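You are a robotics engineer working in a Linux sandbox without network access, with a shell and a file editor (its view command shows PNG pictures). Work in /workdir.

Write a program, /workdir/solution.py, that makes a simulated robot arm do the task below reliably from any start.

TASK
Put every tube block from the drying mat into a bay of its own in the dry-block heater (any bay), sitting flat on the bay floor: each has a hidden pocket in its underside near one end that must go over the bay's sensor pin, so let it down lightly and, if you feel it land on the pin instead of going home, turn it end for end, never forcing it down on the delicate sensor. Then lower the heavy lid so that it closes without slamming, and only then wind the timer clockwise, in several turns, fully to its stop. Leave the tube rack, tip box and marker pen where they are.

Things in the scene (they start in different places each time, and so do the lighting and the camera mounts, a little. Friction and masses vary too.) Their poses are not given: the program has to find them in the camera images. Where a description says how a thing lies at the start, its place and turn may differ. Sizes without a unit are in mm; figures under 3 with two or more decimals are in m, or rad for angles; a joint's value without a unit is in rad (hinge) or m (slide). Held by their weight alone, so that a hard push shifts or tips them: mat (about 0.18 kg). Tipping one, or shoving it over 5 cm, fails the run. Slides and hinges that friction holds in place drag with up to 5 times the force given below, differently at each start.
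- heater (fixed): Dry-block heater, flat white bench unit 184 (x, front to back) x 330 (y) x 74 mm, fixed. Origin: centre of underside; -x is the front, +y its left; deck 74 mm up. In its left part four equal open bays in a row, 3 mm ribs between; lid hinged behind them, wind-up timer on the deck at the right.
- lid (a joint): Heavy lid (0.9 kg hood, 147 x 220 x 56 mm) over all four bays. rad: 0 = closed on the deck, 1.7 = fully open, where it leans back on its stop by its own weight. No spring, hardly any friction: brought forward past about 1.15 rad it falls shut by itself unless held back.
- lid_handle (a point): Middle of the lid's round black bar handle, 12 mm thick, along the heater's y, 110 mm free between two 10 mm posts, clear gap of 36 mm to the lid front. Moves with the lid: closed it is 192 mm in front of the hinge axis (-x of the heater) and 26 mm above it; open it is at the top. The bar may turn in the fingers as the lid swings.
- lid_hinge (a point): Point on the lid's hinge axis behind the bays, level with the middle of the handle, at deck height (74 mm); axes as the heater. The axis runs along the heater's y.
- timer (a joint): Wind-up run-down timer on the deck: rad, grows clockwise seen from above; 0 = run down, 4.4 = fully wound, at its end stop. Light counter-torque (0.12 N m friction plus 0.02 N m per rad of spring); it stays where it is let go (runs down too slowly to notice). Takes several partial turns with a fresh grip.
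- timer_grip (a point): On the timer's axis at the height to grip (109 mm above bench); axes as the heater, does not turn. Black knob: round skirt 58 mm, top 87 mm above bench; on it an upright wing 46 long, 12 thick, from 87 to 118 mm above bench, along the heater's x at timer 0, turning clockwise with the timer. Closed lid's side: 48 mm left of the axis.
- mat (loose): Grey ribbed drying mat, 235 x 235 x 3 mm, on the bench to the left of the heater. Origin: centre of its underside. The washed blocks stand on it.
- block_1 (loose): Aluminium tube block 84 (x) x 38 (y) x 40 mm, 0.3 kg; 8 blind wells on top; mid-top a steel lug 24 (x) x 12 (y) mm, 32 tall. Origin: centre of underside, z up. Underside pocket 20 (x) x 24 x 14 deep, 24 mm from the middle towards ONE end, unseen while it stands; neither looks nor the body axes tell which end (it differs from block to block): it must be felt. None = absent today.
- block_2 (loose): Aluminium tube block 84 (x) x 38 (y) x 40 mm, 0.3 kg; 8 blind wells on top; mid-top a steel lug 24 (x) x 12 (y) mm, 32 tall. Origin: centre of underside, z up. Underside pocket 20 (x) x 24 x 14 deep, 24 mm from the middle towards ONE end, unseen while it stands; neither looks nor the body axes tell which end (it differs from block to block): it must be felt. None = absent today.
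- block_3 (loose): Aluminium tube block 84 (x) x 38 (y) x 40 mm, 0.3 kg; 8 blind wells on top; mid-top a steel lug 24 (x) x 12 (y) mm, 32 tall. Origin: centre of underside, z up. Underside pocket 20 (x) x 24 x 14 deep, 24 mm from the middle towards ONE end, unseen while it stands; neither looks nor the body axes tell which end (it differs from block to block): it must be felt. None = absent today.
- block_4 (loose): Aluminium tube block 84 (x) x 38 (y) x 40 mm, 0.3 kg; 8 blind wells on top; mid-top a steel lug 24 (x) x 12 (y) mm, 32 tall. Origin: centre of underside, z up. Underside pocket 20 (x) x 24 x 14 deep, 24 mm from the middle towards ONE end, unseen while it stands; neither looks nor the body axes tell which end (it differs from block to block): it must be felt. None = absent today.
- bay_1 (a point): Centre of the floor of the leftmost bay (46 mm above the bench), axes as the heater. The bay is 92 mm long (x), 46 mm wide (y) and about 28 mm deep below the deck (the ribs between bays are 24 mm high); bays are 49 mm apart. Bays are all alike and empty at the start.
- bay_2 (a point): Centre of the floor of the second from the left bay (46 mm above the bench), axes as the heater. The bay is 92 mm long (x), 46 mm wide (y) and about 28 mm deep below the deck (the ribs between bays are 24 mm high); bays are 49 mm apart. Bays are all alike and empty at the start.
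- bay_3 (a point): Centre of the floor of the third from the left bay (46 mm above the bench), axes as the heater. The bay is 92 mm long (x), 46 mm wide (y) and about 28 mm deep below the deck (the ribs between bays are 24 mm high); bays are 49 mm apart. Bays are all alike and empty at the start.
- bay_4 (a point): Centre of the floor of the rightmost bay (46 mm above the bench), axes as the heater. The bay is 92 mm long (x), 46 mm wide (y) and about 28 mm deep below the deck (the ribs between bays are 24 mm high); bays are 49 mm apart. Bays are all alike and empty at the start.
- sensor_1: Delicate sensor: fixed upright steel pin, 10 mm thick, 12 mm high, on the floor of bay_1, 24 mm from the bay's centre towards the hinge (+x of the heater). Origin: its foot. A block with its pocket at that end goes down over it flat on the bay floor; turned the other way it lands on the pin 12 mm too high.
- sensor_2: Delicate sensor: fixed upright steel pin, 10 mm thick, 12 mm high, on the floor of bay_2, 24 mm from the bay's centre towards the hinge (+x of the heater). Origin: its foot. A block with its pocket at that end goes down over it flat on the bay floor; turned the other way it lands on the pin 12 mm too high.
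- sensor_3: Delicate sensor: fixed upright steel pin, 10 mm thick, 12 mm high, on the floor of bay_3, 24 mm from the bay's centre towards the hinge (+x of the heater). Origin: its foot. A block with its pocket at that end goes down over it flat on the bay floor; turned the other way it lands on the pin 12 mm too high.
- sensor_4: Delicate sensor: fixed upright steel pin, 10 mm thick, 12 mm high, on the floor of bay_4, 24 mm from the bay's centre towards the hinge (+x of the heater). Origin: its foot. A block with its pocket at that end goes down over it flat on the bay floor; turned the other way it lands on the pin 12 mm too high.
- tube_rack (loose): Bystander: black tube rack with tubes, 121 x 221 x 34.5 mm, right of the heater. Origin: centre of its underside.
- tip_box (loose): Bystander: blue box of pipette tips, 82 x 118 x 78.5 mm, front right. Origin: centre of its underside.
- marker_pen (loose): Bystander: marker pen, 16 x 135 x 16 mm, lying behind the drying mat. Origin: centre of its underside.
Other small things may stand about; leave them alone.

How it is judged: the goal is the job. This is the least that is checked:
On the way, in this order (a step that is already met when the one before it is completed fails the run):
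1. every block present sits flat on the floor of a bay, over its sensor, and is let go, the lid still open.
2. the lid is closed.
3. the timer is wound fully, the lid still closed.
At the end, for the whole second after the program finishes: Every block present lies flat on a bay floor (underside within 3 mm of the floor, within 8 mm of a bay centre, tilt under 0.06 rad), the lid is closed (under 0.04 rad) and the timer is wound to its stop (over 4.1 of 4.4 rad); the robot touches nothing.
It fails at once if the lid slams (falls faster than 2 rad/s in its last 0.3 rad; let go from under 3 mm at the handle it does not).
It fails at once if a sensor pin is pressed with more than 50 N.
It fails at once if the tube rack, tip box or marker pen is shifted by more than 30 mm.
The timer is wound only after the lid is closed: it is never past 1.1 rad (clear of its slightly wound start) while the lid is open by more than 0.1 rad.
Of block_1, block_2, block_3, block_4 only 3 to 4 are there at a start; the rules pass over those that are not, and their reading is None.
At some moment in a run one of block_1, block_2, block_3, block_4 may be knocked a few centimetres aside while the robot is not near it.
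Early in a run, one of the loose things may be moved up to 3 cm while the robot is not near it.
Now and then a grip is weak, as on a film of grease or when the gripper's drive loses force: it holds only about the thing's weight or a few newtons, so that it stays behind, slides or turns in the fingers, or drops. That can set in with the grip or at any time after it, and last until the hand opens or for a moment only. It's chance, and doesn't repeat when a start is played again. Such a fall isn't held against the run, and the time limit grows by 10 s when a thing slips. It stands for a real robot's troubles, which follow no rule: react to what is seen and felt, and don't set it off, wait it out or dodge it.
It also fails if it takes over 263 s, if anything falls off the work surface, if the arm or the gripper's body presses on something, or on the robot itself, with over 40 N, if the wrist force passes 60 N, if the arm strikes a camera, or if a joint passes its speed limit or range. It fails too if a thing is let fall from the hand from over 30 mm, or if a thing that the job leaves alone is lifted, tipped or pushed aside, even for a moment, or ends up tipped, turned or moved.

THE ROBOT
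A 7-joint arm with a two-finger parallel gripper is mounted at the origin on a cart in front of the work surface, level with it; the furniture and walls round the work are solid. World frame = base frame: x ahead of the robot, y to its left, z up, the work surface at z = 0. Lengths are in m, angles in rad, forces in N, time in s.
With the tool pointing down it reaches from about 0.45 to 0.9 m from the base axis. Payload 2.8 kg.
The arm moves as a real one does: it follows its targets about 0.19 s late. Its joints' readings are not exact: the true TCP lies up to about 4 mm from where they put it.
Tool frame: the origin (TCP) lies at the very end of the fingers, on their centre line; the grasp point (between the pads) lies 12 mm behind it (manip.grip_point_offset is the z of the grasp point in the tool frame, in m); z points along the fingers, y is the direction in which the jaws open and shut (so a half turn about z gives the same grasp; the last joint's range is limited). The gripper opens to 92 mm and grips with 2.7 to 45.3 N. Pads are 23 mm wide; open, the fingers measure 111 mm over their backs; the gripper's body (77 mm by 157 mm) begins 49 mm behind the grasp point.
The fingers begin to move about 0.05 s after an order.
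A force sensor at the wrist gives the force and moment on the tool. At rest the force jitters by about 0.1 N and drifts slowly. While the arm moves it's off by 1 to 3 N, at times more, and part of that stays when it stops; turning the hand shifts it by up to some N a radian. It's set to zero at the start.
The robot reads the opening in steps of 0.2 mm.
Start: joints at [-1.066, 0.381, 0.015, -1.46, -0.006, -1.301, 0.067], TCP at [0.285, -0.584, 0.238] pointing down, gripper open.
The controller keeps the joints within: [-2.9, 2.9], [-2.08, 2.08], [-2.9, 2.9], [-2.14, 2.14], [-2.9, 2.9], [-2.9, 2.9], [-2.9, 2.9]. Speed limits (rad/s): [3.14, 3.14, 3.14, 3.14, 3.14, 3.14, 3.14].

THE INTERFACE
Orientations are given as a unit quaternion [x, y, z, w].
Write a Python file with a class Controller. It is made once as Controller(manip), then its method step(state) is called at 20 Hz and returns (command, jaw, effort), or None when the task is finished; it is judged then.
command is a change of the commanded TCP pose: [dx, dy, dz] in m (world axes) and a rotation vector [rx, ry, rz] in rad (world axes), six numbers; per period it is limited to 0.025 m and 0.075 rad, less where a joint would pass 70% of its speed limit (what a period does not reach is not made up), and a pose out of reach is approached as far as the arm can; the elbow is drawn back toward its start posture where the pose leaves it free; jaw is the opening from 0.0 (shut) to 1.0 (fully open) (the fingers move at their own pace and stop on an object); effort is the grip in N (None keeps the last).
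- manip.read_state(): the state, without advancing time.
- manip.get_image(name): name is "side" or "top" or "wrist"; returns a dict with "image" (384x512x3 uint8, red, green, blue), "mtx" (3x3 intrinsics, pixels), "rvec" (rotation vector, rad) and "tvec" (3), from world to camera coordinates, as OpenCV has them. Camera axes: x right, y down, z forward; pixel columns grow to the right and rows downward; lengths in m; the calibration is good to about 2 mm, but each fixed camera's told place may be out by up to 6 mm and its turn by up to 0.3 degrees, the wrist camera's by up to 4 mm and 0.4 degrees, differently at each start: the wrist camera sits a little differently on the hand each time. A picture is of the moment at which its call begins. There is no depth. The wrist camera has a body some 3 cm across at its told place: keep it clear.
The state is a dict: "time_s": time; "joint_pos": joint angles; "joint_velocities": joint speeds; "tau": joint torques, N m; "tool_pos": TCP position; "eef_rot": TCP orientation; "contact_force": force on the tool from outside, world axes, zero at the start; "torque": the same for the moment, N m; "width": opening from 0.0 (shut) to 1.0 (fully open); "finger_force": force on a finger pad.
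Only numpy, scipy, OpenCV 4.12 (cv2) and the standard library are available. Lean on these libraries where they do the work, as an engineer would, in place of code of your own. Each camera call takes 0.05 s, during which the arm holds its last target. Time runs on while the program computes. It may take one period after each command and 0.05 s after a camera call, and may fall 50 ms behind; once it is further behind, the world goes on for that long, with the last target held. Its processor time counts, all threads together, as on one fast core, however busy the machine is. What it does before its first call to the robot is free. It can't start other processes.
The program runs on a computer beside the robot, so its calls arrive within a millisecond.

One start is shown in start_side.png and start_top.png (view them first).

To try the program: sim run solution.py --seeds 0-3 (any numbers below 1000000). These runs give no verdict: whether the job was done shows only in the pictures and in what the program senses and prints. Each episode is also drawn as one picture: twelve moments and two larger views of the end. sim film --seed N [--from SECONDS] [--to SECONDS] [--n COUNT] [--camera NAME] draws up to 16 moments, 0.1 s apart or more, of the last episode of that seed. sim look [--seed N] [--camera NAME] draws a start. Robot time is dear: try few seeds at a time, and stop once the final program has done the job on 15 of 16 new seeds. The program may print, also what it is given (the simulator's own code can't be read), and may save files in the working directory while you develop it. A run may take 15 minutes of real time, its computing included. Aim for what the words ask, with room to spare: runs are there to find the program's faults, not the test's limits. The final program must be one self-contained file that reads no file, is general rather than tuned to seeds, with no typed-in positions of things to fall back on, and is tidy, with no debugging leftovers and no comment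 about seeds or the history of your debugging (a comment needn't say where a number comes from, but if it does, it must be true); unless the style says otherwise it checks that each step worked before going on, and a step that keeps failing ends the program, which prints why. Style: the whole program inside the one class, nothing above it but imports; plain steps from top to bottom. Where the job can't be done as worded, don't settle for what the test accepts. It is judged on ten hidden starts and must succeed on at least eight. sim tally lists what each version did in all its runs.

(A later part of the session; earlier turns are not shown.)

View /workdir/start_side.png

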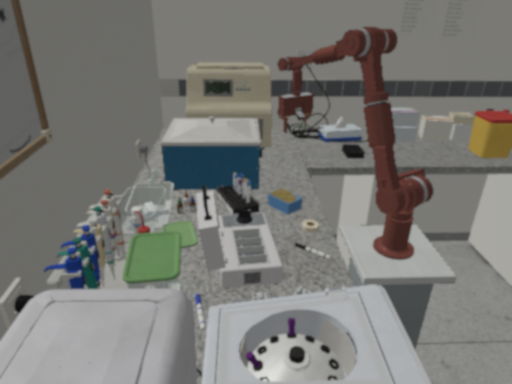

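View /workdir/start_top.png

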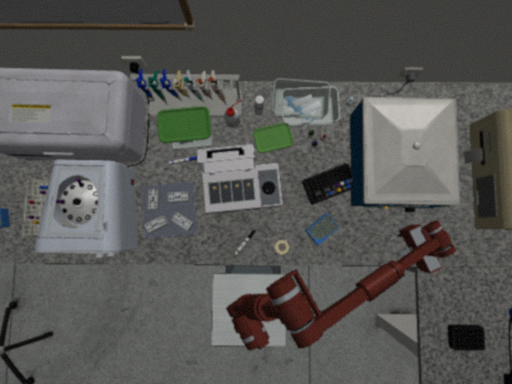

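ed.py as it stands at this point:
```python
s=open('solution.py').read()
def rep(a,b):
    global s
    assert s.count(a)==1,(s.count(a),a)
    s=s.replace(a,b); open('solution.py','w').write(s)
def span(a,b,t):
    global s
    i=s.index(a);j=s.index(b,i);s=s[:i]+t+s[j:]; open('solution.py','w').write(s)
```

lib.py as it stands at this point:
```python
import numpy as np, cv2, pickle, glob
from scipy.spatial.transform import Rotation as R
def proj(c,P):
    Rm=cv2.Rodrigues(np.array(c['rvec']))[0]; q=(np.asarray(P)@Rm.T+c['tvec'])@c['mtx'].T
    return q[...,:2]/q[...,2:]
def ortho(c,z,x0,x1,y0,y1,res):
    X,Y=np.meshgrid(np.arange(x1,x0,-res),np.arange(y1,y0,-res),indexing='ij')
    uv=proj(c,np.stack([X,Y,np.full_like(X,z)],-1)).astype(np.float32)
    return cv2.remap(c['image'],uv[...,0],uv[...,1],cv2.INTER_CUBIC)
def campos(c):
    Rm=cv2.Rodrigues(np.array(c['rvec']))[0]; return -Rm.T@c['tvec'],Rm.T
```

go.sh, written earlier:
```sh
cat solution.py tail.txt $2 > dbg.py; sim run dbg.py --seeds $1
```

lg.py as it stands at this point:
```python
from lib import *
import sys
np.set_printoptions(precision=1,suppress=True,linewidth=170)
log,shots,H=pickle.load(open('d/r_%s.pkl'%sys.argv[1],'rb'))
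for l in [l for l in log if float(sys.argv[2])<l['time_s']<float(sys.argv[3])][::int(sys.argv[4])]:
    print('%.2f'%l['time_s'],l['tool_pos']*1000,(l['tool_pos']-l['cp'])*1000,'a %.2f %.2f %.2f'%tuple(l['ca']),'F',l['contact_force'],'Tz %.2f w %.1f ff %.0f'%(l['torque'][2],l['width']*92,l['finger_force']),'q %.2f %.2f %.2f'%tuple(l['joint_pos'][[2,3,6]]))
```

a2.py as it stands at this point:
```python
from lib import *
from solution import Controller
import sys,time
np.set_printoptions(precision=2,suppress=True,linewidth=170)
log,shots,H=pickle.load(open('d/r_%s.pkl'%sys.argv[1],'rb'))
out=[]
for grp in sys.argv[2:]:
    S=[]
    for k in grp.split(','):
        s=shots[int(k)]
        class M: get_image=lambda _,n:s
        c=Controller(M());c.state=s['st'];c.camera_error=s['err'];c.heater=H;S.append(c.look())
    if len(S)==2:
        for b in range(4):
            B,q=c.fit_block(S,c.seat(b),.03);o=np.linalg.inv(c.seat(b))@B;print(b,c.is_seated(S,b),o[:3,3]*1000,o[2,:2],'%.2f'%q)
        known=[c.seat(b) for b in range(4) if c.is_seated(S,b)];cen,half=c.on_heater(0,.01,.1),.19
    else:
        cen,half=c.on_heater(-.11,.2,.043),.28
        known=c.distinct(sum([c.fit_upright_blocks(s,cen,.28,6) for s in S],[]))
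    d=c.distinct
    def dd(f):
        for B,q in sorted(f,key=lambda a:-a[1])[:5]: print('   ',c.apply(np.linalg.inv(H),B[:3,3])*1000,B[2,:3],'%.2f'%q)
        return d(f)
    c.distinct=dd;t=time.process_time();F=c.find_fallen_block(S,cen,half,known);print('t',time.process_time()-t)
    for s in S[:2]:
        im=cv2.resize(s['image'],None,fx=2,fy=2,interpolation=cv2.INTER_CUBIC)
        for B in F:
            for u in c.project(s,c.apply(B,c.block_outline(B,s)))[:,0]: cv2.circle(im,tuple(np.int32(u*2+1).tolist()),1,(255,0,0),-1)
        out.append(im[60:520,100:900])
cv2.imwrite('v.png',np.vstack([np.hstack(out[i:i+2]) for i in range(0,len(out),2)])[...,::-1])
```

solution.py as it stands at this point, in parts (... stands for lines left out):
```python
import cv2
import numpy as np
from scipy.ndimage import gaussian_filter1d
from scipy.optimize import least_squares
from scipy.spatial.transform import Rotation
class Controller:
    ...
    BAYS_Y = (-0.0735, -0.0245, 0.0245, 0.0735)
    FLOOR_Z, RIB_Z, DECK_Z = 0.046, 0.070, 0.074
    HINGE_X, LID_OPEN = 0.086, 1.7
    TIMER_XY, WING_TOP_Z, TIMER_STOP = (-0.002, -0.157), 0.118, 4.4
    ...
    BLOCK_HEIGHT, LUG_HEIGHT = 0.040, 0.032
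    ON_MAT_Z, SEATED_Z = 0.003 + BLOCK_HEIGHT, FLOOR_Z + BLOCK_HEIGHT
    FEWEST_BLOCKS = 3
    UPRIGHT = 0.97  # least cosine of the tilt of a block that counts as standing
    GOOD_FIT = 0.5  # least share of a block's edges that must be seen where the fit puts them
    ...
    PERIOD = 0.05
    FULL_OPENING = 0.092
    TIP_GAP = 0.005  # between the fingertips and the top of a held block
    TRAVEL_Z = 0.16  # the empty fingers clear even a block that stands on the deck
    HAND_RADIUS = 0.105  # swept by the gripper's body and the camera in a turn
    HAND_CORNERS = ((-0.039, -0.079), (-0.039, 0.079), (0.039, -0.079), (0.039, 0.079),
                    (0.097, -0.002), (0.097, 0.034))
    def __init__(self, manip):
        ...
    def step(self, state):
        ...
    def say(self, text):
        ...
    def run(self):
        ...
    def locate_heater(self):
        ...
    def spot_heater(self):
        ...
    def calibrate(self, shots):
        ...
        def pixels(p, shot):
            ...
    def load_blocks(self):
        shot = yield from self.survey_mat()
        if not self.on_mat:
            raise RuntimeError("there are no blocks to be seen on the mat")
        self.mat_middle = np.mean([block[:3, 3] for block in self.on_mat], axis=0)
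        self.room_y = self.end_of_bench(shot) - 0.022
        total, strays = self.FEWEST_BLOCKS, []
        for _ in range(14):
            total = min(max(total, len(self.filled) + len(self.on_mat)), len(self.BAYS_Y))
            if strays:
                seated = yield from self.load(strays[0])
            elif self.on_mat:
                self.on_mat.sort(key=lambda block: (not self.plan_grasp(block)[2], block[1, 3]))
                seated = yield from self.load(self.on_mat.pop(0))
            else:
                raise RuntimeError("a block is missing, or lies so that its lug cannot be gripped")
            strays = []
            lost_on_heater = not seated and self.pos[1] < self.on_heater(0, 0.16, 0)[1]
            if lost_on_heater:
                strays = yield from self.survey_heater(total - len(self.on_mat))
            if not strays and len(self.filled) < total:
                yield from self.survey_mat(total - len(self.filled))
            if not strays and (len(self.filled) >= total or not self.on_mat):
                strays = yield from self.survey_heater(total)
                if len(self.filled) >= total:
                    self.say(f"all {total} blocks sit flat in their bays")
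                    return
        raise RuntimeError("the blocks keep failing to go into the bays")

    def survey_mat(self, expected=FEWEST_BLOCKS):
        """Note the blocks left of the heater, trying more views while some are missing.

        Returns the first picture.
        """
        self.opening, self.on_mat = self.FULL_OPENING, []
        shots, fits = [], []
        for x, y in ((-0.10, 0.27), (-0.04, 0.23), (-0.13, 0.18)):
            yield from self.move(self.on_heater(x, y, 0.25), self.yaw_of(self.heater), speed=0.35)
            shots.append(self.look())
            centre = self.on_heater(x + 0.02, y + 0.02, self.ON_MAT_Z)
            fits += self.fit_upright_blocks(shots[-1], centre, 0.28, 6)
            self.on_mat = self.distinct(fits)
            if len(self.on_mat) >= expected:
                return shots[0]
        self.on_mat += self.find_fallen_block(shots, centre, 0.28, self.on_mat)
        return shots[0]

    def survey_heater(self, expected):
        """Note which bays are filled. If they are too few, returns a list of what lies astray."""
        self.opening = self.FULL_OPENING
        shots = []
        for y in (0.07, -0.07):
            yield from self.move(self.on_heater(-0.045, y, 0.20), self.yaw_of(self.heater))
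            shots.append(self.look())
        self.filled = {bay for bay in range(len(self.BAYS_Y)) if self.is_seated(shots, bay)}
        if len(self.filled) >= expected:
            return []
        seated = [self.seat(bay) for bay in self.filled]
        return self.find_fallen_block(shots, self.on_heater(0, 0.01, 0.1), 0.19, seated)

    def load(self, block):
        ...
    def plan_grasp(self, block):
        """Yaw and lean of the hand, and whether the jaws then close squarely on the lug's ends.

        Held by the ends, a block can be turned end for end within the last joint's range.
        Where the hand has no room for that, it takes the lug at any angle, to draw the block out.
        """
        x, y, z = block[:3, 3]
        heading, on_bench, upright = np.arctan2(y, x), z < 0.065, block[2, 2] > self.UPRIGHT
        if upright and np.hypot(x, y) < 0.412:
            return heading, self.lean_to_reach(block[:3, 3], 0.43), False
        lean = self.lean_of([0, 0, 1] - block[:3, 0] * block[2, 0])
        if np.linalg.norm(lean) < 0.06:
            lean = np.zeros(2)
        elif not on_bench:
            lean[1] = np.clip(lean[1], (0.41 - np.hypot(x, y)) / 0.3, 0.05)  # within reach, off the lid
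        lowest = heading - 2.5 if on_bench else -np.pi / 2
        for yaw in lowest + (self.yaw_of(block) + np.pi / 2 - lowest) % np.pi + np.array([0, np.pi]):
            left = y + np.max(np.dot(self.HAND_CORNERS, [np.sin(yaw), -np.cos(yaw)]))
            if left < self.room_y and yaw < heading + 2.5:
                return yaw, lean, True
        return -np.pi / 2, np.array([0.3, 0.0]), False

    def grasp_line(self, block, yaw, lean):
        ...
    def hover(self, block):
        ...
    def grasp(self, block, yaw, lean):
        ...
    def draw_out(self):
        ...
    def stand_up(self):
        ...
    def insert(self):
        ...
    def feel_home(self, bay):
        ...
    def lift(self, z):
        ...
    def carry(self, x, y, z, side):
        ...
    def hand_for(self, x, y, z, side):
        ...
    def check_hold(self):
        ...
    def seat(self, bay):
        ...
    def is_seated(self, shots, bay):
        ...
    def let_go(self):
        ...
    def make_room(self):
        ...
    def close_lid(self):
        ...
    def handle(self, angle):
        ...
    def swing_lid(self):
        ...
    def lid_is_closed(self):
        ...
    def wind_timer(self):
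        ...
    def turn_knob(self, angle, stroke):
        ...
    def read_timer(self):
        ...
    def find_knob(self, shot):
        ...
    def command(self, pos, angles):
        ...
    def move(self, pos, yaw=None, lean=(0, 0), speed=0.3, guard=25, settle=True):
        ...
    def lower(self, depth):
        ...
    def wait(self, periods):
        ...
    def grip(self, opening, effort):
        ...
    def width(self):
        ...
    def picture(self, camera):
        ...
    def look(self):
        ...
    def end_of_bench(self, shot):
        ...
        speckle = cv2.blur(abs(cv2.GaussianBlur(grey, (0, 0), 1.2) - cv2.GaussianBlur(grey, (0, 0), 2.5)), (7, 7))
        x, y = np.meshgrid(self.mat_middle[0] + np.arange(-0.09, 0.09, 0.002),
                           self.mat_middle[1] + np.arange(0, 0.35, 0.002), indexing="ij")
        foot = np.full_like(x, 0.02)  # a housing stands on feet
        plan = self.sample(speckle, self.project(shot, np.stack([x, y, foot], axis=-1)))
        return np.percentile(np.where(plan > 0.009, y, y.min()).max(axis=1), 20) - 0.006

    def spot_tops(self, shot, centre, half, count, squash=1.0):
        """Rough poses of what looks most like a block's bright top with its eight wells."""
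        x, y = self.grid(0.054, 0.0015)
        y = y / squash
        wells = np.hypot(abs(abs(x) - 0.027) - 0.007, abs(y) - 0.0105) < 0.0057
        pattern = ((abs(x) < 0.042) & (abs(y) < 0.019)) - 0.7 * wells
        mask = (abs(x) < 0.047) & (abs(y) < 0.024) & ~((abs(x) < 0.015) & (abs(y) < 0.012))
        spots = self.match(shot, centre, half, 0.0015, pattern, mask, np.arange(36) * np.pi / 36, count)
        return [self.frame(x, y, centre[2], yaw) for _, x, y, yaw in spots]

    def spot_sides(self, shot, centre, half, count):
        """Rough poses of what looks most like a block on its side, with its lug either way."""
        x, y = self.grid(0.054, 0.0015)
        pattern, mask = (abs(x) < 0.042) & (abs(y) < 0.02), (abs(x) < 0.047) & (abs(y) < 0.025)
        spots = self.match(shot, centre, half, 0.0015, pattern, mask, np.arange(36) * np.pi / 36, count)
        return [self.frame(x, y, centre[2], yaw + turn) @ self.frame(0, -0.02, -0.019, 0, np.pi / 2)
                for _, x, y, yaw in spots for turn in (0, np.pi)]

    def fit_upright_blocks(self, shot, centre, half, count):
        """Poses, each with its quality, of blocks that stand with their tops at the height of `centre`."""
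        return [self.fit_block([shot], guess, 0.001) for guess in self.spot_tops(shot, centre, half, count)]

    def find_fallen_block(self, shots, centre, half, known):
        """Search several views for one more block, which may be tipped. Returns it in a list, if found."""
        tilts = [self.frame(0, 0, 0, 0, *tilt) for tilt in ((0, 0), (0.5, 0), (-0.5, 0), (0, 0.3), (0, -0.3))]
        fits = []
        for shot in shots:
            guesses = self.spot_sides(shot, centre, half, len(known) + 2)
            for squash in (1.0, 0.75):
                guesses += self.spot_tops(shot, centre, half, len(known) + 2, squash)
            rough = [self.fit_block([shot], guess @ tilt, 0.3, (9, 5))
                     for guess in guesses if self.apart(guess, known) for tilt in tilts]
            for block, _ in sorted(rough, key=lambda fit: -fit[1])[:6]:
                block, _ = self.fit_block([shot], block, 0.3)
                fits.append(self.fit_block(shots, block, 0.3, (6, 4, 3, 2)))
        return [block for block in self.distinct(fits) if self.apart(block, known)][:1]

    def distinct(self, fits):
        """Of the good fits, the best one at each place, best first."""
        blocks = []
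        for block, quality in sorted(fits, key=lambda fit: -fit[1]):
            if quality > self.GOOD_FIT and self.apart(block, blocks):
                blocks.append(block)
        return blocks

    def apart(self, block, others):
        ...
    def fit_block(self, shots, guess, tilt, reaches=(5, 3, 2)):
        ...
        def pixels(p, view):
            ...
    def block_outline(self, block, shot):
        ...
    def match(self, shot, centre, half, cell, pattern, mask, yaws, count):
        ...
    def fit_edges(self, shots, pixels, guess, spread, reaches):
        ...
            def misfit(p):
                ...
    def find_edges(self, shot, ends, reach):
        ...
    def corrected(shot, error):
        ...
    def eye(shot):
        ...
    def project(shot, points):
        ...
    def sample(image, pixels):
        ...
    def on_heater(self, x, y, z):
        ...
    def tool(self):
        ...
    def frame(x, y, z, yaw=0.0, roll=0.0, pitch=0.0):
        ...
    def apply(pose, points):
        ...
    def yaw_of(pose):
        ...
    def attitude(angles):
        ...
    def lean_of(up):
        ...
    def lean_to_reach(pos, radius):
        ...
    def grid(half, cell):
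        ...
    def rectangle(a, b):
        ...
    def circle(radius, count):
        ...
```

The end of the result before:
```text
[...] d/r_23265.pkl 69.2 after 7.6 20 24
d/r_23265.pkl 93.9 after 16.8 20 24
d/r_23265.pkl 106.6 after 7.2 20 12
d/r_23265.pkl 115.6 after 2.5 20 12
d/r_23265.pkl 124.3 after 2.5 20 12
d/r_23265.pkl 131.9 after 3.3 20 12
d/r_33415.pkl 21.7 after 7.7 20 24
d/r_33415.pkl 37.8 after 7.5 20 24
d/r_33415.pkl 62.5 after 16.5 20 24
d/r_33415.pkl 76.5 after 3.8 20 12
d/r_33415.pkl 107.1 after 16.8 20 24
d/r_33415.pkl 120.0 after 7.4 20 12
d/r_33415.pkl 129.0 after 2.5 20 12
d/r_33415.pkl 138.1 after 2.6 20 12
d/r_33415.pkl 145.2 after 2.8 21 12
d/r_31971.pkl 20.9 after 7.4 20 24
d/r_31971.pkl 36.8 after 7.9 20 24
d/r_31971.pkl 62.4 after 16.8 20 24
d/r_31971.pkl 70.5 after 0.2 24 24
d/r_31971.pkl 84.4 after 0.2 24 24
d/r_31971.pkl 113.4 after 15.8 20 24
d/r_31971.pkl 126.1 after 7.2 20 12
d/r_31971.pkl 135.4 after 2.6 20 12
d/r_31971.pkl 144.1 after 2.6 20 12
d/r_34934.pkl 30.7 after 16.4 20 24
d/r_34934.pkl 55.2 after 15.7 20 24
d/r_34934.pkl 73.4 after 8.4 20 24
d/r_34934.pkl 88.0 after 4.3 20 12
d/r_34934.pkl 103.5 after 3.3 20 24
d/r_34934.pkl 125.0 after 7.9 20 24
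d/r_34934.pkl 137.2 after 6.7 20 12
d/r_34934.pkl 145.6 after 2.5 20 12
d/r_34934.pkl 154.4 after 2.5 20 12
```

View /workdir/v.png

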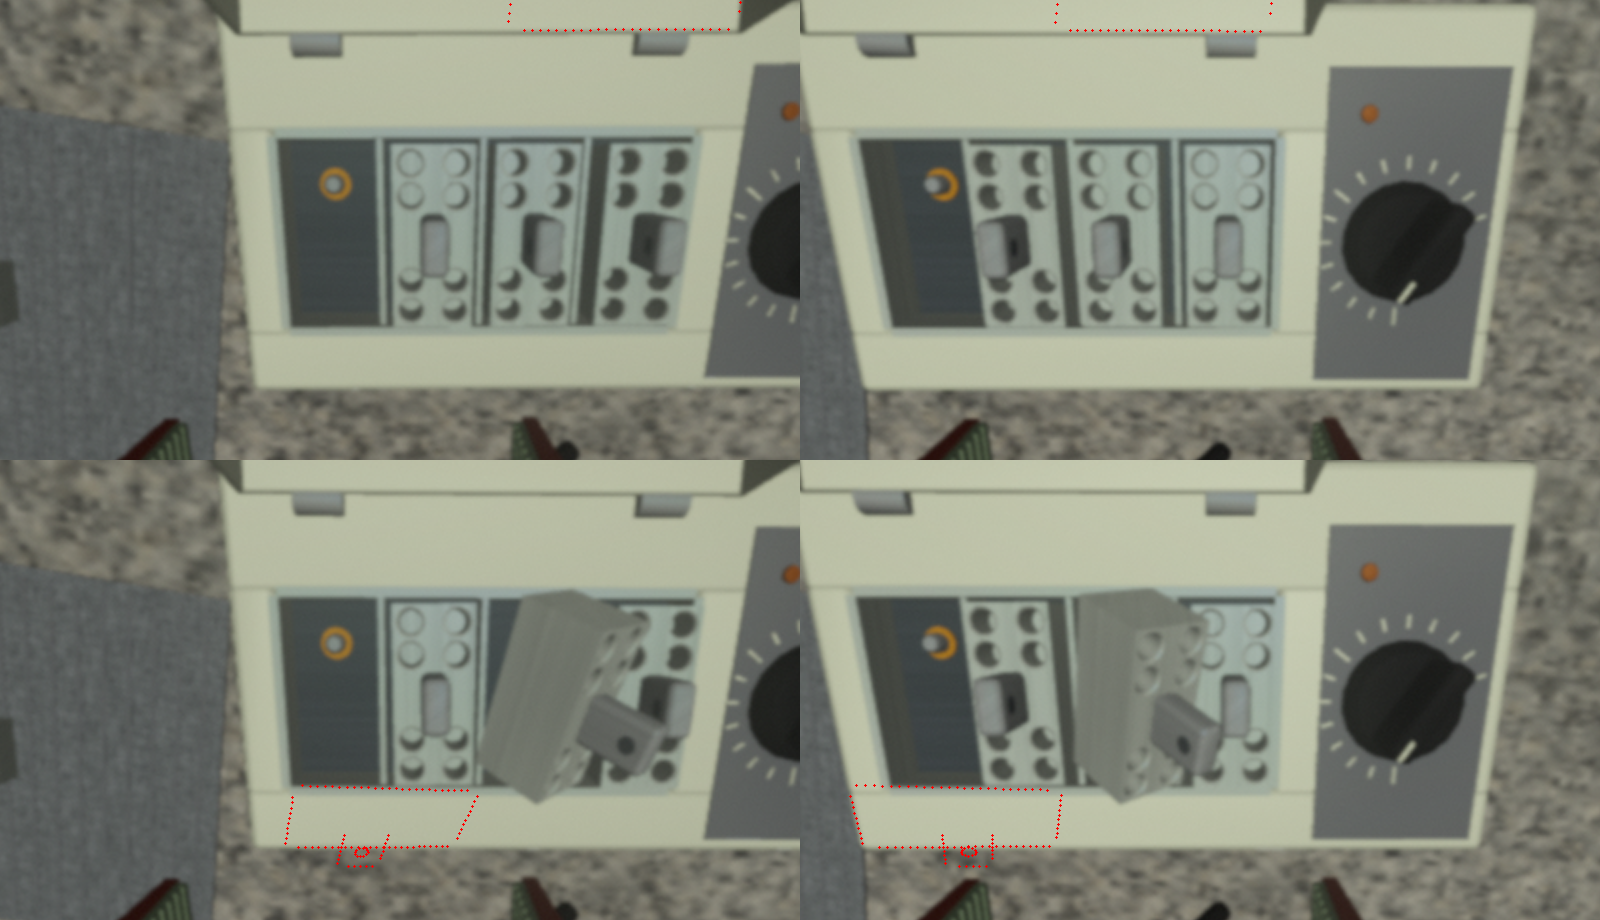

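```bash
cd /workdir; python3 - <<'E'
from ed import *
rep("guesses = self.spot_sides(shot, centre, half, len(known) + 2)","guesses = self.spot_sides(shot, centre, half, len(known) + 2) if centre[2] < 0.06 else []")
E
cat > inj.txt <<'E'

Base2=Controller
class Controller(Base2):
    dropped=False; trig=None; rng=None; nd=0
    def feel_home(self,bay):
        if self.rng is None: self.rng=np.random.default_rng(int(self.tag)+SALT)
        y0=self.apply(np.linalg.inv(self.heater),self.pos)[1]
        self.trig=self.rng.uniform(self.BAYS_Y[bay]+.01,min(.2,y0-.01)) if y0>.17 and not getattr(self,'did%d'%bay,0) else None
        self.tb=bay
        return (yield from super().feel_home(bay))
    def close_lid(self):
        raise RuntimeError('test over')
        yield
    def step(self,st):
        if self.trig is not None and self.opening==0 and self.apply(np.linalg.inv(self.heater),st['tool_pos'])[1]<self.trig:
            self.say('   DROP at y %.3f'%self.trig); self.trig=None; self.dropped=True; setattr(self,'did%d'%self.tb,1)
        if self.opening>0: self.dropped=False
        if self.dropped: st=dict(st,width=0.0,finger_force=0.0)
        r=super().step(st)
        if r is not None and self.dropped and self.opening==0: r=(r[0],.026/.092,r[2])
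        return r
SALT=0
E
bash go.sh 7-9 inj.txt
```

```text
seed 7: ran (86.51 s, 11.46 s of it while the program computed)
  peaks (forces smoothed over 0.04 s; joint_speed as a share of its limit): {'wrist_N': 20.78, 'joint_speed': 0.58}
  printed:
    TAG 60198
      6.9 s  heater at [ 0.578 -0.1   -0.041], 100% of its rims fit
       wall 0.495 [0.485 0.179 0.043]
     17.0 s     DROP at y -0.042
     17.6 s  the block has slipped
     38.8 s     held [ 0.4 -0.   3.9] [ 0.01  0.01 -1.  ]
     42.8 s  the block has slipped
     69.7 s     held [-1.2 -0.1  4.6] [ 0.    0.01 -1.  ]
     71.6 s  landed 75.8 mm above the floor of bay 4
     75.7 s  landed 75.3 mm above the floor of bay 4
     79.9 s  landed 75.1 mm above the floor of bay 4
     84.0 s  landed 77.0 mm above the floor of bay 4
     85.2 s  stopped: the block goes into bay 4 neither way round
seed 8: stopped at 26.58 s: the arm or the gripper's body pressed on something with over 40 N (gripper body/arm wrist3 on lid_c1) (26.58 s, 4.66 s of it while the program computed)
  peaks (forces smoothed over 0.04 s; joint_speed as a share of its limit): {'wrist_N': 45.08, 'joint_speed': 0.6}
  printed:
    TAG 39515
      6.9 s  heater at [ 0.527 -0.043  0.077], 100% of its rims fit
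       wall 0.503 [0.464 0.217 0.042]
     15.5 s     DROP at y 0.176
     16.1 s  the block has slipped
     21.2 s     load [88. 16. 59.] up [-0.01  1.    0.09]
seed 9: stopped at 68.58 s: the arm or the gripper's body pressed on something with over 40 N (gripper body/arm wrist3 on lid_c1) (68.58 s, 6.62 s of it while the program computed)
  peaks (forces smoothed over 0.04 s; joint_speed as a share of its limit): {'wrist_N': 46.46, 'joint_speed': 0.64}
  printed:
    TAG 27649
      7.0 s  heater at [0.488 0.008 0.078], 99% of its rims fit
       wall 0.497 [0.401 0.341 0.042]
     16.9 s     DROP at y -0.015
     17.5 s  the block has slipped
     22.1 s     load [-15. -45. 113.] up [-0.04  0.01  1.  ]
     32.8 s  landed 11.8 mm above the floor of bay 4
     42.1 s  landed -0.2 mm above the floor of bay 4
     53.6 s     DROP at y 0.109
     54.2 s  the block has slipped
     63.7 s     load [89. 31. 56.] up [-0.04  1.    0.08]
seed 7 drawn, picture: /workdir/pics/film_20_7.png
seed 8 drawn, picture: /workdir/pics/film_20_8.png
seed 9 drawn, picture: /workdir/pics/film_20_9.png
3 run
```

```bash
cd /workdir; cat > a3.py <<'E'
from lib import *
import sys
I=[]
for a in sys.argv[1:]:
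    tag,t0,t1=a.split(':')
    log,shots,H=pickle.load(open('d/r_%s.pkl'%tag,'rb'))
    for k,s in enumerate(shots):
        if float(t0)<=s['st']['time_s']<=float(t1):
            im=s['image'].copy();cv2.putText(im,'%s %d %.1f'%(tag,k,s['st']['time_s']),(5,375),0,.8,(255,255,0),2);I.append(im)
n=3 if len(I)<=9 else 4
while len(I)%n:I.append(I[0]*0)
cv2.imwrite('v.png',np.vstack([np.hstack(I[i:i+n]) for i in range(0,len(I),n)])[...,::-1])
E
python3 a3.py 60198:17:21 60198:42:52 39515:16:19.9 27649:17:21 27649:54:64
```

View /workdir/v.png

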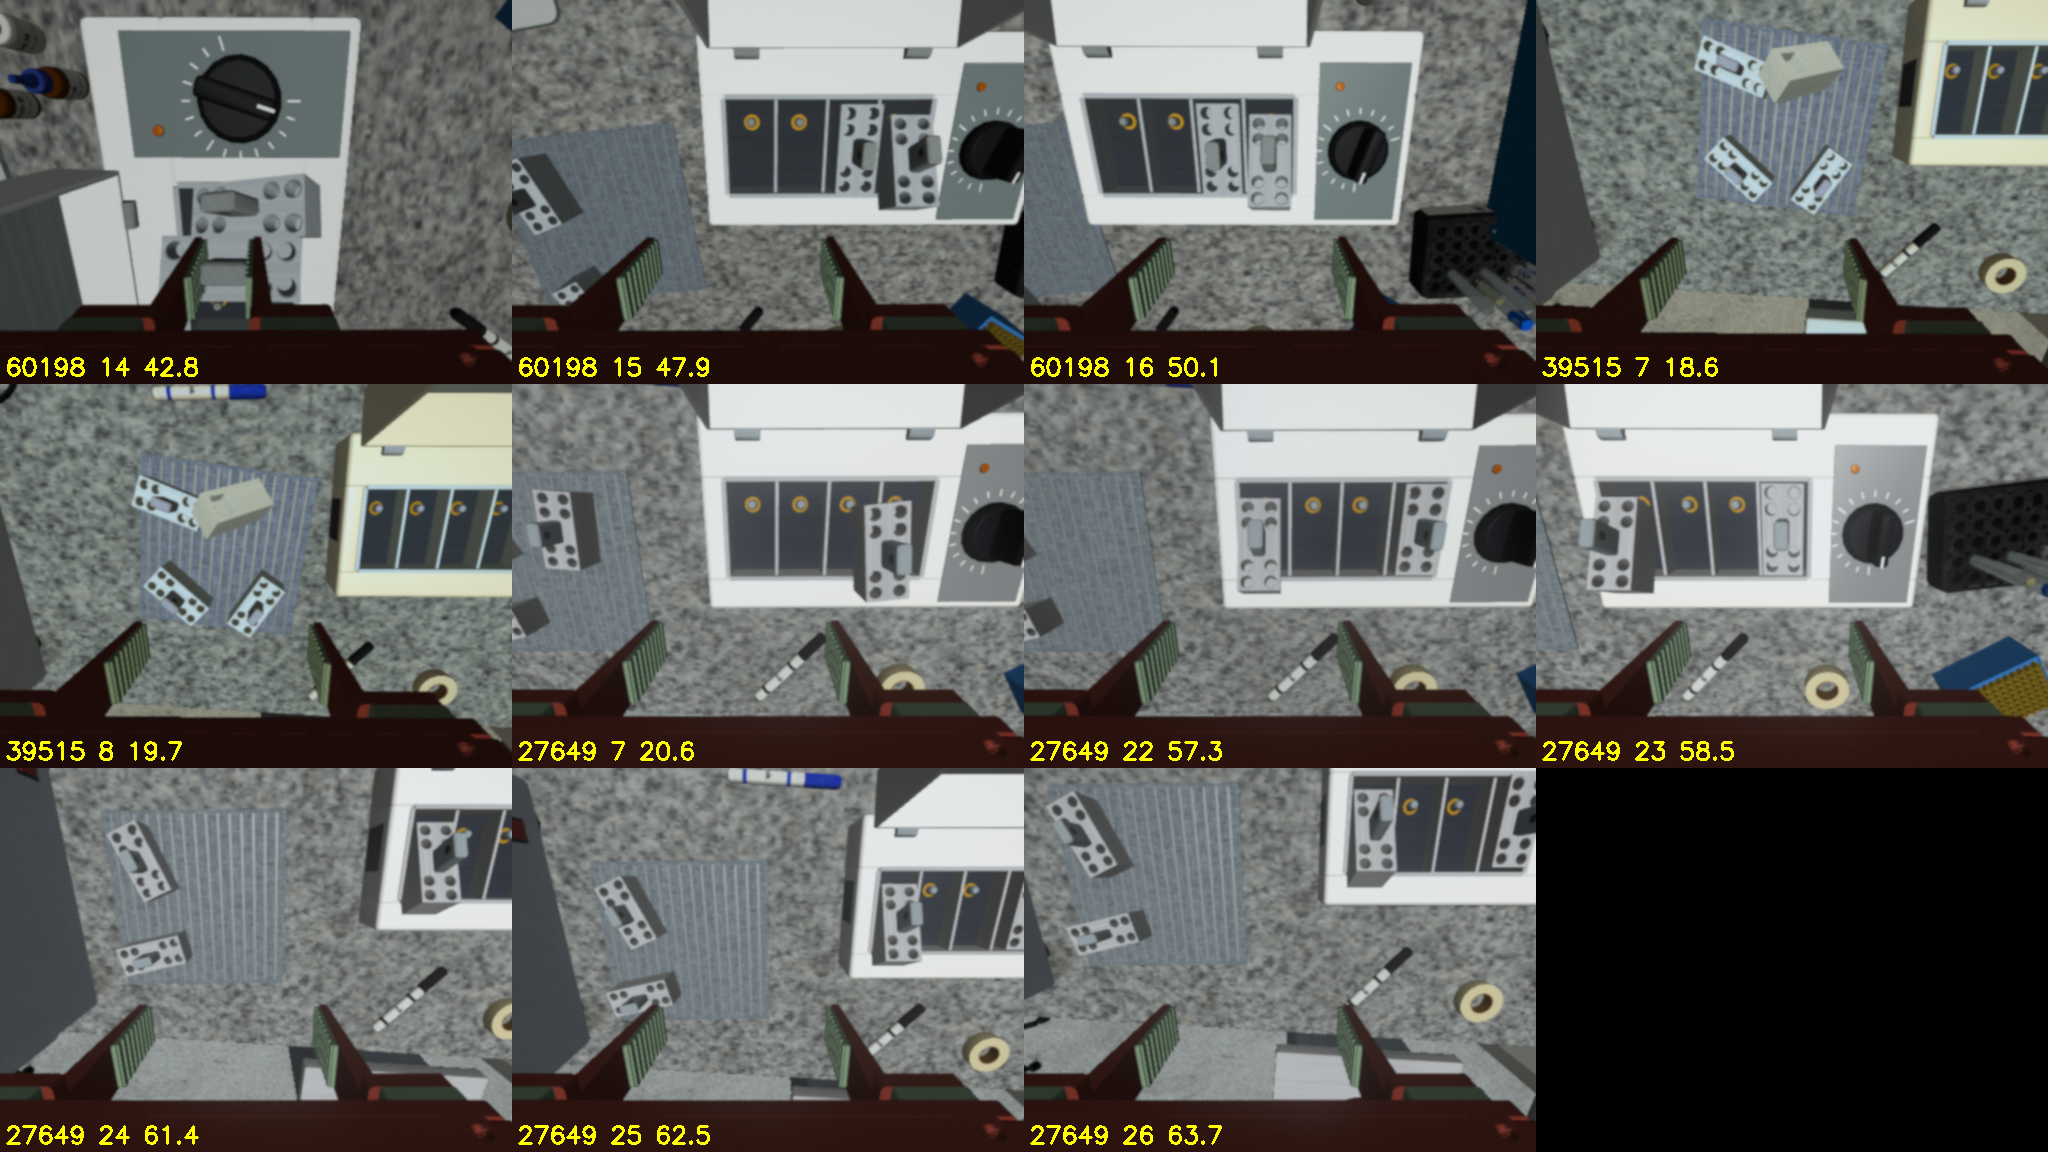

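```bash
cd /workdir; python3 a2.py 60198 7,8 15,16; python3 a2.py 27649 7,8 22,23
cat > a4.py <<'E'
from lib import *
from solution import Controller
np.set_printoptions(precision=2,suppress=True,linewidth=170)
for tag,ks in(('60198',(15,16)),('27649',(22,23))):
  log,shots,H=pickle.load(open('d/r_%s.pkl'%tag,'rb'))
  for k in ks:
    s=shots[k]
    class M: get_image=lambda _,n:s
    c=Controller(M());c.state=s['st'];c.camera_error=s['err'];c.heater=H;S=c.look()
    for z in(.1,.113):
      for g in c.spot_tops(S,c.on_heater(0,.01,z),.19,3):
        B,q=c.fit_block([S],g,.05);B2,q2=c.fit_block([S],g,.3,(9,5));print(tag,k,z,c.apply(np.linalg.inv(H),g[:3,3])*1000,'%.2f %.2f'%(q,q2),B[2],B2[2])
E
python3 a4.py
```

```text
0 False [ 1.74 -0.66 -0.14] [-0.02 -0.03] 0.22
1 False [-0.98  0.52  5.76] [0.   0.01] 0.23
2 False [-0.55 -2.8   5.14] [-0.03 -0.  ] 0.16
3 False [-1.82 -2.5   3.62] [ 0. -0.] 0.09
    [-53.84  -0.6  100.45] [-0.06 -0.36  0.93] 0.31
    [-46.91 -14.23 120.29] [ 0.05 -0.44  0.9 ] 0.29
    [-48.62  41.75 115.27] [ 0.11 -0.41  0.9 ] 0.28
    [-53.2   68.61 102.15] [ 0.1  -0.36  0.93] 0.28
    [-53.02  68.44 102.67] [ 0.1  -0.36  0.93] 0.28
t 1.1706903800000001
0 False [ 2.43 -0.5   1.24] [-0.03 -0.02] 0.31
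1 True [-0.95 -3.2   2.13] [0.03 0.01] 0.62
2 False [-0.68 -3.15  6.04] [-0. -0.] 0.15
3 False [-1.69 -2.63  3.97] [-0.   -0.01] 0.10
    [-36.7  -99.43  76.96] [-0.   -0.05  1.  ] 0.29
    [-36.62 -99.41  77.02] [-0.   -0.05  1.  ] 0.29
    [-36.67 -99.42  76.98] [-0.   -0.05  1.  ] 0.29
    [-53.09  68.52 102.58] [ 0.09 -0.36  0.93] 0.27
    [-54.17  49.58  98.55] [ 0.35 -0.33  0.88] 0.26
t 1.3507867900000003
0 False [-0.76 -0.4   0.24] [ 0.02 -0.  ] 0.09
1 False [0.11 0.52 6.03] [0.01 0.05] 0.16
2 False [ 0.17 -2.64  5.58] [-0.03 -0.  ] 0.16
3 False [-1.81 -2.2   3.78] [-0.   -0.01] 0.10
    [-14.66 -44.68 113.17] [-0.04  0.01  1.  ] 0.72
    [-14.66 -44.68 113.17] [-0.04  0.01  1.  ] 0.71
    [-14.67 -44.67 113.18] [-0.04  0.01  1.  ] 0.71
    [-14.67 -44.67 113.18] [-0.04  0.01  1.  ] 0.71
    [-14.68 -44.89 112.05] [0.06 0.34 0.94] 0.45
t 1.192700119
0 True [1.31 0.98 0.05] [0.02 0.01] 0.76
1 False [-1.06  0.94  6.32] [0. 0.] 0.22
2 False [-0.61 -2.84  6.55] [-0.01 -0.  ] 0.22
3 False [ 0.72  2.86 -3.08] [-0.01 -0.03] 0.11
    [-47.69  15.04 117.06] [ 0.02 -0.44  0.9 ] 0.30
    [-53.21  15.44 101.47] [ 0.05 -0.38  0.92] 0.29
    [-55.1    5.06  96.1 ] [ 0.06 -0.36  0.93] 0.29
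    [-55.04   5.12  96.28] [ 0.07 -0.36  0.93] 0.29
    [103.83  60.89  98.39] [-0.09  0.03  1.  ] 0.29
t 1.3670884779999999
60198 15 0.1 [-121.85  -56.59  100.  ] 0.13 0.16 [0.02 0.01 1.   0.1 ] [-0.01  0.46  0.89  0.1 ]
60198 15 0.1 [ 96.99  60.55 100.  ] 0.14 0.13 [-0.02  0.    1.    0.09] [-0.14  0.04  0.99  0.1 ]
60198 15 0.1 [ -0.07 -24.53 100.  ] 0.77 0.77 [ 0.02 -0.    1.    0.09] [ 0.02 -0.    1.    0.09]
60198 15 0.113 [  68.52 -122.28  113.  ] 0.08 0.08 [-0.01  0.    1.    0.11] [-0.23 -0.02  0.97  0.12]
60198 15 0.113 [-114.55  -51.78  113.  ] 0.25 0.28 [0.   0.   1.   0.11] [-0.08  0.45  0.89  0.11]
60198 15 0.113 [-53.43  67.84 113.  ] 0.22 0.22 [-0.   -0.01  1.    0.11] [-0.31  0.12  0.94  0.12]
60198 16 0.1 [-30.07 -97.83 100.  ] 0.31 0.26 [ 0.   -0.03  1.    0.08] [ 0.03 -0.04  1.    0.08]
60198 16 0.1 [ 73.77  77.6  100.  ] 0.08 0.09 [-0.    0.03  1.    0.1 ] [0.15 0.04 0.99 0.1 ]
60198 16 0.1 [-54.56  58.79 100.  ] 0.16 0.30 [-0.01 -0.04  1.    0.1 ] [ 0.27 -0.28  0.92  0.09]
60198 16 0.113 [-108.99  140.61  113.  ] 0.06 0.06 [-0.02  0.02  1.    0.11] [0.07 0.14 0.99 0.11]
60198 16 0.113 [-44.61 -72.91 113.  ] 0.26 0.24 [0.02 0.   1.   0.11] [0.18 0.01 0.98 0.12]
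60198 16 0.113 [-54.13  48.3  113.  ] 0.27 0.27 [-0.   -0.01  1.    0.11] [-0.04 -0.    1.    0.11]
27649 22 0.1 [  62.71 -131.78  100.  ] 0.04 0.04 [-0.  -0.   1.   0.1] [-0.1  -0.01  1.    0.09]
27649 22 0.1 [ 95.9  -53.12 100.  ] 0.16 0.20 [0.03 0.04 1.   0.1 ] [0.04 0.15 0.99 0.1 ]
27649 22 0.1 [ 95.64  59.74 100.  ] 0.15 0.15 [-0.02  0.01  1.    0.1 ] [-0.06  0.1   0.99  0.1 ]
27649 22 0.113 [  60.53 -121.08  113.  ] 0.07 0.03 [0.   0.01 1.   0.11] [0.01 0.07 1.   0.12]
27649 22 0.113 [ 92.42  56.98 113.  ] 0.13 0.13 [-0.01  0.01  1.    0.11] [-0.06  0.25  0.97  0.11]
27649 22 0.113 [ 91.99 -45.29 113.  ] 0.14 0.14 [0.   0.01 1.   0.11] [-0.01  0.17  0.99  0.11]
27649 23 0.1 [ 95.2  -62.09 100.  ] 0.16 0.10 [0.  0.  1.  0.1] [-0.01  0.2   0.98  0.1 ]
27649 23 0.1 [ 94.94  50.77 100.  ] 0.14 0.11 [-0.02  0.04  1.    0.1 ] [0.07 0.31 0.95 0.09]
27649 23 0.1 [-50.23 -74.86 100.  ] 0.29 0.22 [ 0.01 -0.    1.    0.09] [-0.03 -0.03  1.    0.09]
27649 23 0.113 [-111.49  143.54  113.  ] 0.16 0.10 [-0.01  0.01  1.    0.11] [0.01 0.12 0.99 0.11]
27649 23 0.113 [ 90.71 -61.74 113.  ] 0.08 0.15 [-0.    0.    1.    0.11] [-0.08  0.79  0.61  0.1 ]
27649 23 0.113 [ 89.76  42.14 113.  ] 0.12 0.09 [0.02 0.   1.   0.11] [0.14 0.22 0.97 0.1 ]
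```

```bash
cd /workdir; python3 - <<'E'
from ed import *
span("    def spot_tops(","    def spot_sides(",'''    def spot_tops(self, shot, centre, half, count, border, squash=1.0):
        """Rough poses of what looks most like a block's top: bright, with eight wells, in a dark border."""
        x, y = self.grid(0.054, 0.0015)
        y = y / squash
        wells = np.hypot(abs(abs(x) - 0.027) - 0.007, abs(y) - 0.0105) < 0.0057
        pattern = ((abs(x) < 0.042) & (abs(y) < 0.019)) - 0.7 * wells
        mask = (abs(x) < 0.042 + border) & (abs(y) < 0.019 + border)
        mask &= (abs(x) > 0.014) | (abs(y) > (0.012 if border else 0.019))  # the lug may hide the rest
        spots = self.match(shot, centre, half, 0.0015, pattern, mask, np.arange(36) * np.pi / 36, count)
        return [self.frame(x, y, centre[2], yaw) for _, x, y, yaw in spots]

''')
span("    def fit_upright_blocks(","    def distinct(",'''    def fit_upright_blocks(self, shot, centre):
        """Poses, each with its quality, of blocks that stand with their tops at the height of `centre`."""
        return [self.fit_block([shot], guess, 0.001) for guess in self.spot_tops(shot, centre, 0.28, 6, 0.005)]

    def find_fallen_block(self, shots, centre, known):
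        """Search several views for one more block, which may be tipped. Returns it in a list, if found."""
        tilts = [self.frame(0, 0, 0, 0, *tilt) for tilt in ((0, 0), (0.5, 0), (-0.5, 0), (0, 0.25), (0, -0.25))]
        fits = []
        for shot in shots:
            guesses = [guess for guess in self.spot_sides(shot, centre, 0.22, len(known) + 3)
                       if self.is_on_bench(guess)]
            for rise, squash in ((-0.006, 1.0), (0.012, 1.0), (0.004, 0.75)):
                guesses += self.spot_tops(shot, centre + [0, 0, rise], 0.22, len(known) + 2, 0.0, squash)
            rough = [self.fit_block([shot], guess @ tilt, 0.3, (6, 4))
                     for guess in guesses if self.apart(guess, known) for tilt in tilts]
            for block, _ in sorted(rough, key=lambda fit: -fit[1])[:5]:
                block, _ = self.fit_block([shot], block, 0.3)
                fits.append(self.fit_block(shots, block, 0.3, (6, 4, 3, 2)))
        return [block for block in self.distinct(fits)
                if self.apart(block, known) and (block[2, 2] > 0.7 or self.is_on_bench(block))][:1]

    def is_on_bench(self, block):
        """Whether a pose lies low down on the bench, left of the heater or in front of it."""
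        x, y, z = (np.linalg.inv(self.heater) @ block)[:3, 3]
        return 0.012 < z < 0.065 and (y > 0.135 or x < -0.097)

''')
rep("fits += self.fit_upright_blocks(shots[-1], centre, 0.28, 6)","fits += self.fit_upright_blocks(shots[-1], self.on_heater(x + 0.02, y + 0.02, self.ON_MAT_Z))")
rep("            centre = self.on_heater(x + 0.02, y + 0.02, self.ON_MAT_Z)\n","")
rep("            self.on_mat = self.distinct(fits)\n","            self.on_mat = [block for block in self.distinct(fits) if self.is_on_bench(block)]\n")
rep("self.find_fallen_block(shots, centre, 0.28, self.on_mat)","self.find_fallen_block(shots, self.on_heater(-0.08, 0.27, self.ON_MAT_Z), self.on_mat)")
rep("self.on_heater(0, 0.01, 0.1), 0.19, seated)","self.on_heater(0, 0.01, 0.1), seated)")
rep('''        x, y, z = block[:3, 3]
        heading, on_bench, upright = np.arctan2(y, x), z < 0.065, block[2, 2] > self.UPRIGHT
        if upright and np.hypot''','''        x, y = block[:2, 3]
        heading, on_bench = np.arctan2(y, x), self.is_on_bench(block)
        if on_bench and np.hypot''')
span("        total, strays = self.FEWEST_BLOCKS, []","    def survey_mat(",'''        total, strays = max(len(self.on_mat), self.FEWEST_BLOCKS), []
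        for _ in range(14):
            if not strays and len(self.filled) + len(self.on_mat) < total:
                raise RuntimeError("a block is missing, or lies so that its lug cannot be gripped")
            self.on_mat.sort(key=lambda block: (not self.plan_grasp(block)[2], block[1, 3]))
            seated = yield from self.load((strays or self.on_mat).pop(0))
            if not seated and self.pos[1] < self.on_heater(0, 0.16, 0)[1]:  # it was lost over the heater
                strays = yield from self.survey_heater(total - len(self.on_mat))
            if not strays and len(self.filled) < total:
                yield from self.survey_mat(total - len(self.filled))
                total = min(max(total, len(self.filled) + len(self.on_mat)), len(self.BAYS_Y))
            if not strays and (not self.on_mat or len(self.filled) + len(self.on_mat) != total):
                strays = yield from self.survey_heater(total - len(self.on_mat))
            if len(self.filled) >= total:
                self.say(f"all {total} blocks sit flat in their bays")
                return
        raise RuntimeError("the blocks keep failing to go into the bays")

''')
E
sed -i 's/fit_upright_blocks(s,cen,.28,6)/fit_upright_blocks(s,cen)/; s/S,cen,half,known/S,cen,known/; s/(-.11,.2,.043)/(-.08,.27,.043)/; s/\[:5\]: print/[:10:3]: print/' a2.py
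(python3 a2.py 60198 7,8 15,16; python3 a2.py 27649 7,8 22,23 24,25,26; python3 a2.py bad1 34,35 39,40) | grep -v -e True -e False
```

```text
    [ -6.63 -74.03 101.14] [0.43 0.02 0.9 ] 0.72
    [ -6.67 -74.03 101.03] [0.42 0.02 0.91] 0.71
    [ -6.64 -74.09 101.02] [-0.42 -0.02  0.91] 0.69
    [-10.11 -73.33  94.43] [ 0.05 -0.33  0.94] 0.34
t 2.006385332
    [ -6.47 -74.33 101.47] [0.43 0.   0.9 ] 0.72
    [ -6.59 -74.6  101.01] [-0.42  0.    0.91] 0.67
    [ -6.56 -74.57 101.08] [-0.43 -0.    0.91] 0.66
    [ -9.89 -74.06  93.33] [0.11 0.1  0.99] 0.44
t 2.1295224000000004
    [-14.66 -44.69 113.17] [-0.04  0.01  1.  ] 0.72
    [-14.68 -44.68 113.17] [-0.04  0.01  1.  ] 0.71
    [-14.67 -44.67 113.19] [-0.04  0.01  1.  ] 0.71
    [-14.4  -46.17 117.94] [-0.04  0.47  0.88] 0.41
t 2.050784057
    [ -6.58  76.86 101.5 ] [-0.42 -0.01  0.91] 0.76
    [ -6.57  76.86 101.6 ] [0.42 0.   0.91] 0.75
    [ -6.57  76.86 101.59] [0.42 0.   0.91] 0.75
    [  1.47 -72.29  86.44] [0.03 0.01 1.  ] 0.70
t 2.226597635
    [-53.06 373.96  45.09] [ 0.01 -0.02  1.  ] 0.46
    [-53.02 374.15  45.55] [-0.01 -0.03  1.  ] 0.45
    [-107.42  343.29   45.11] [0.01 0.02 1.  ] 0.39
    [ 99.16 249.23   5.17] [0.17 0.99 0.  ] 0.24
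t 3.905400651999999
    [  1.64 -23.15  92.92] [ 0.09 -0.01  1.  ] 0.45
    [  5.52 -26.19 106.47] [-0.    0.49  0.87] 0.34
    [  5.98 -20.8  106.22] [ 0.01 -0.05  1.  ] 0.27
    [  5.77  17.13 107.65] [-0.05  0.72  0.69] 0.11
t 2.40299714
    [ 0.78 24.06 87.43] [0.04 0.   1.  ] 0.71
    [ -0.1  -77.44  85.49] [0.01 0.02 1.  ] 0.46
    [ -0.09 -77.35  85.69] [0.01 0.02 1.  ] 0.45
    [ 10.83  18.9  103.39] [0.08 0.74 0.67] 0.08
t 2.216888981
```

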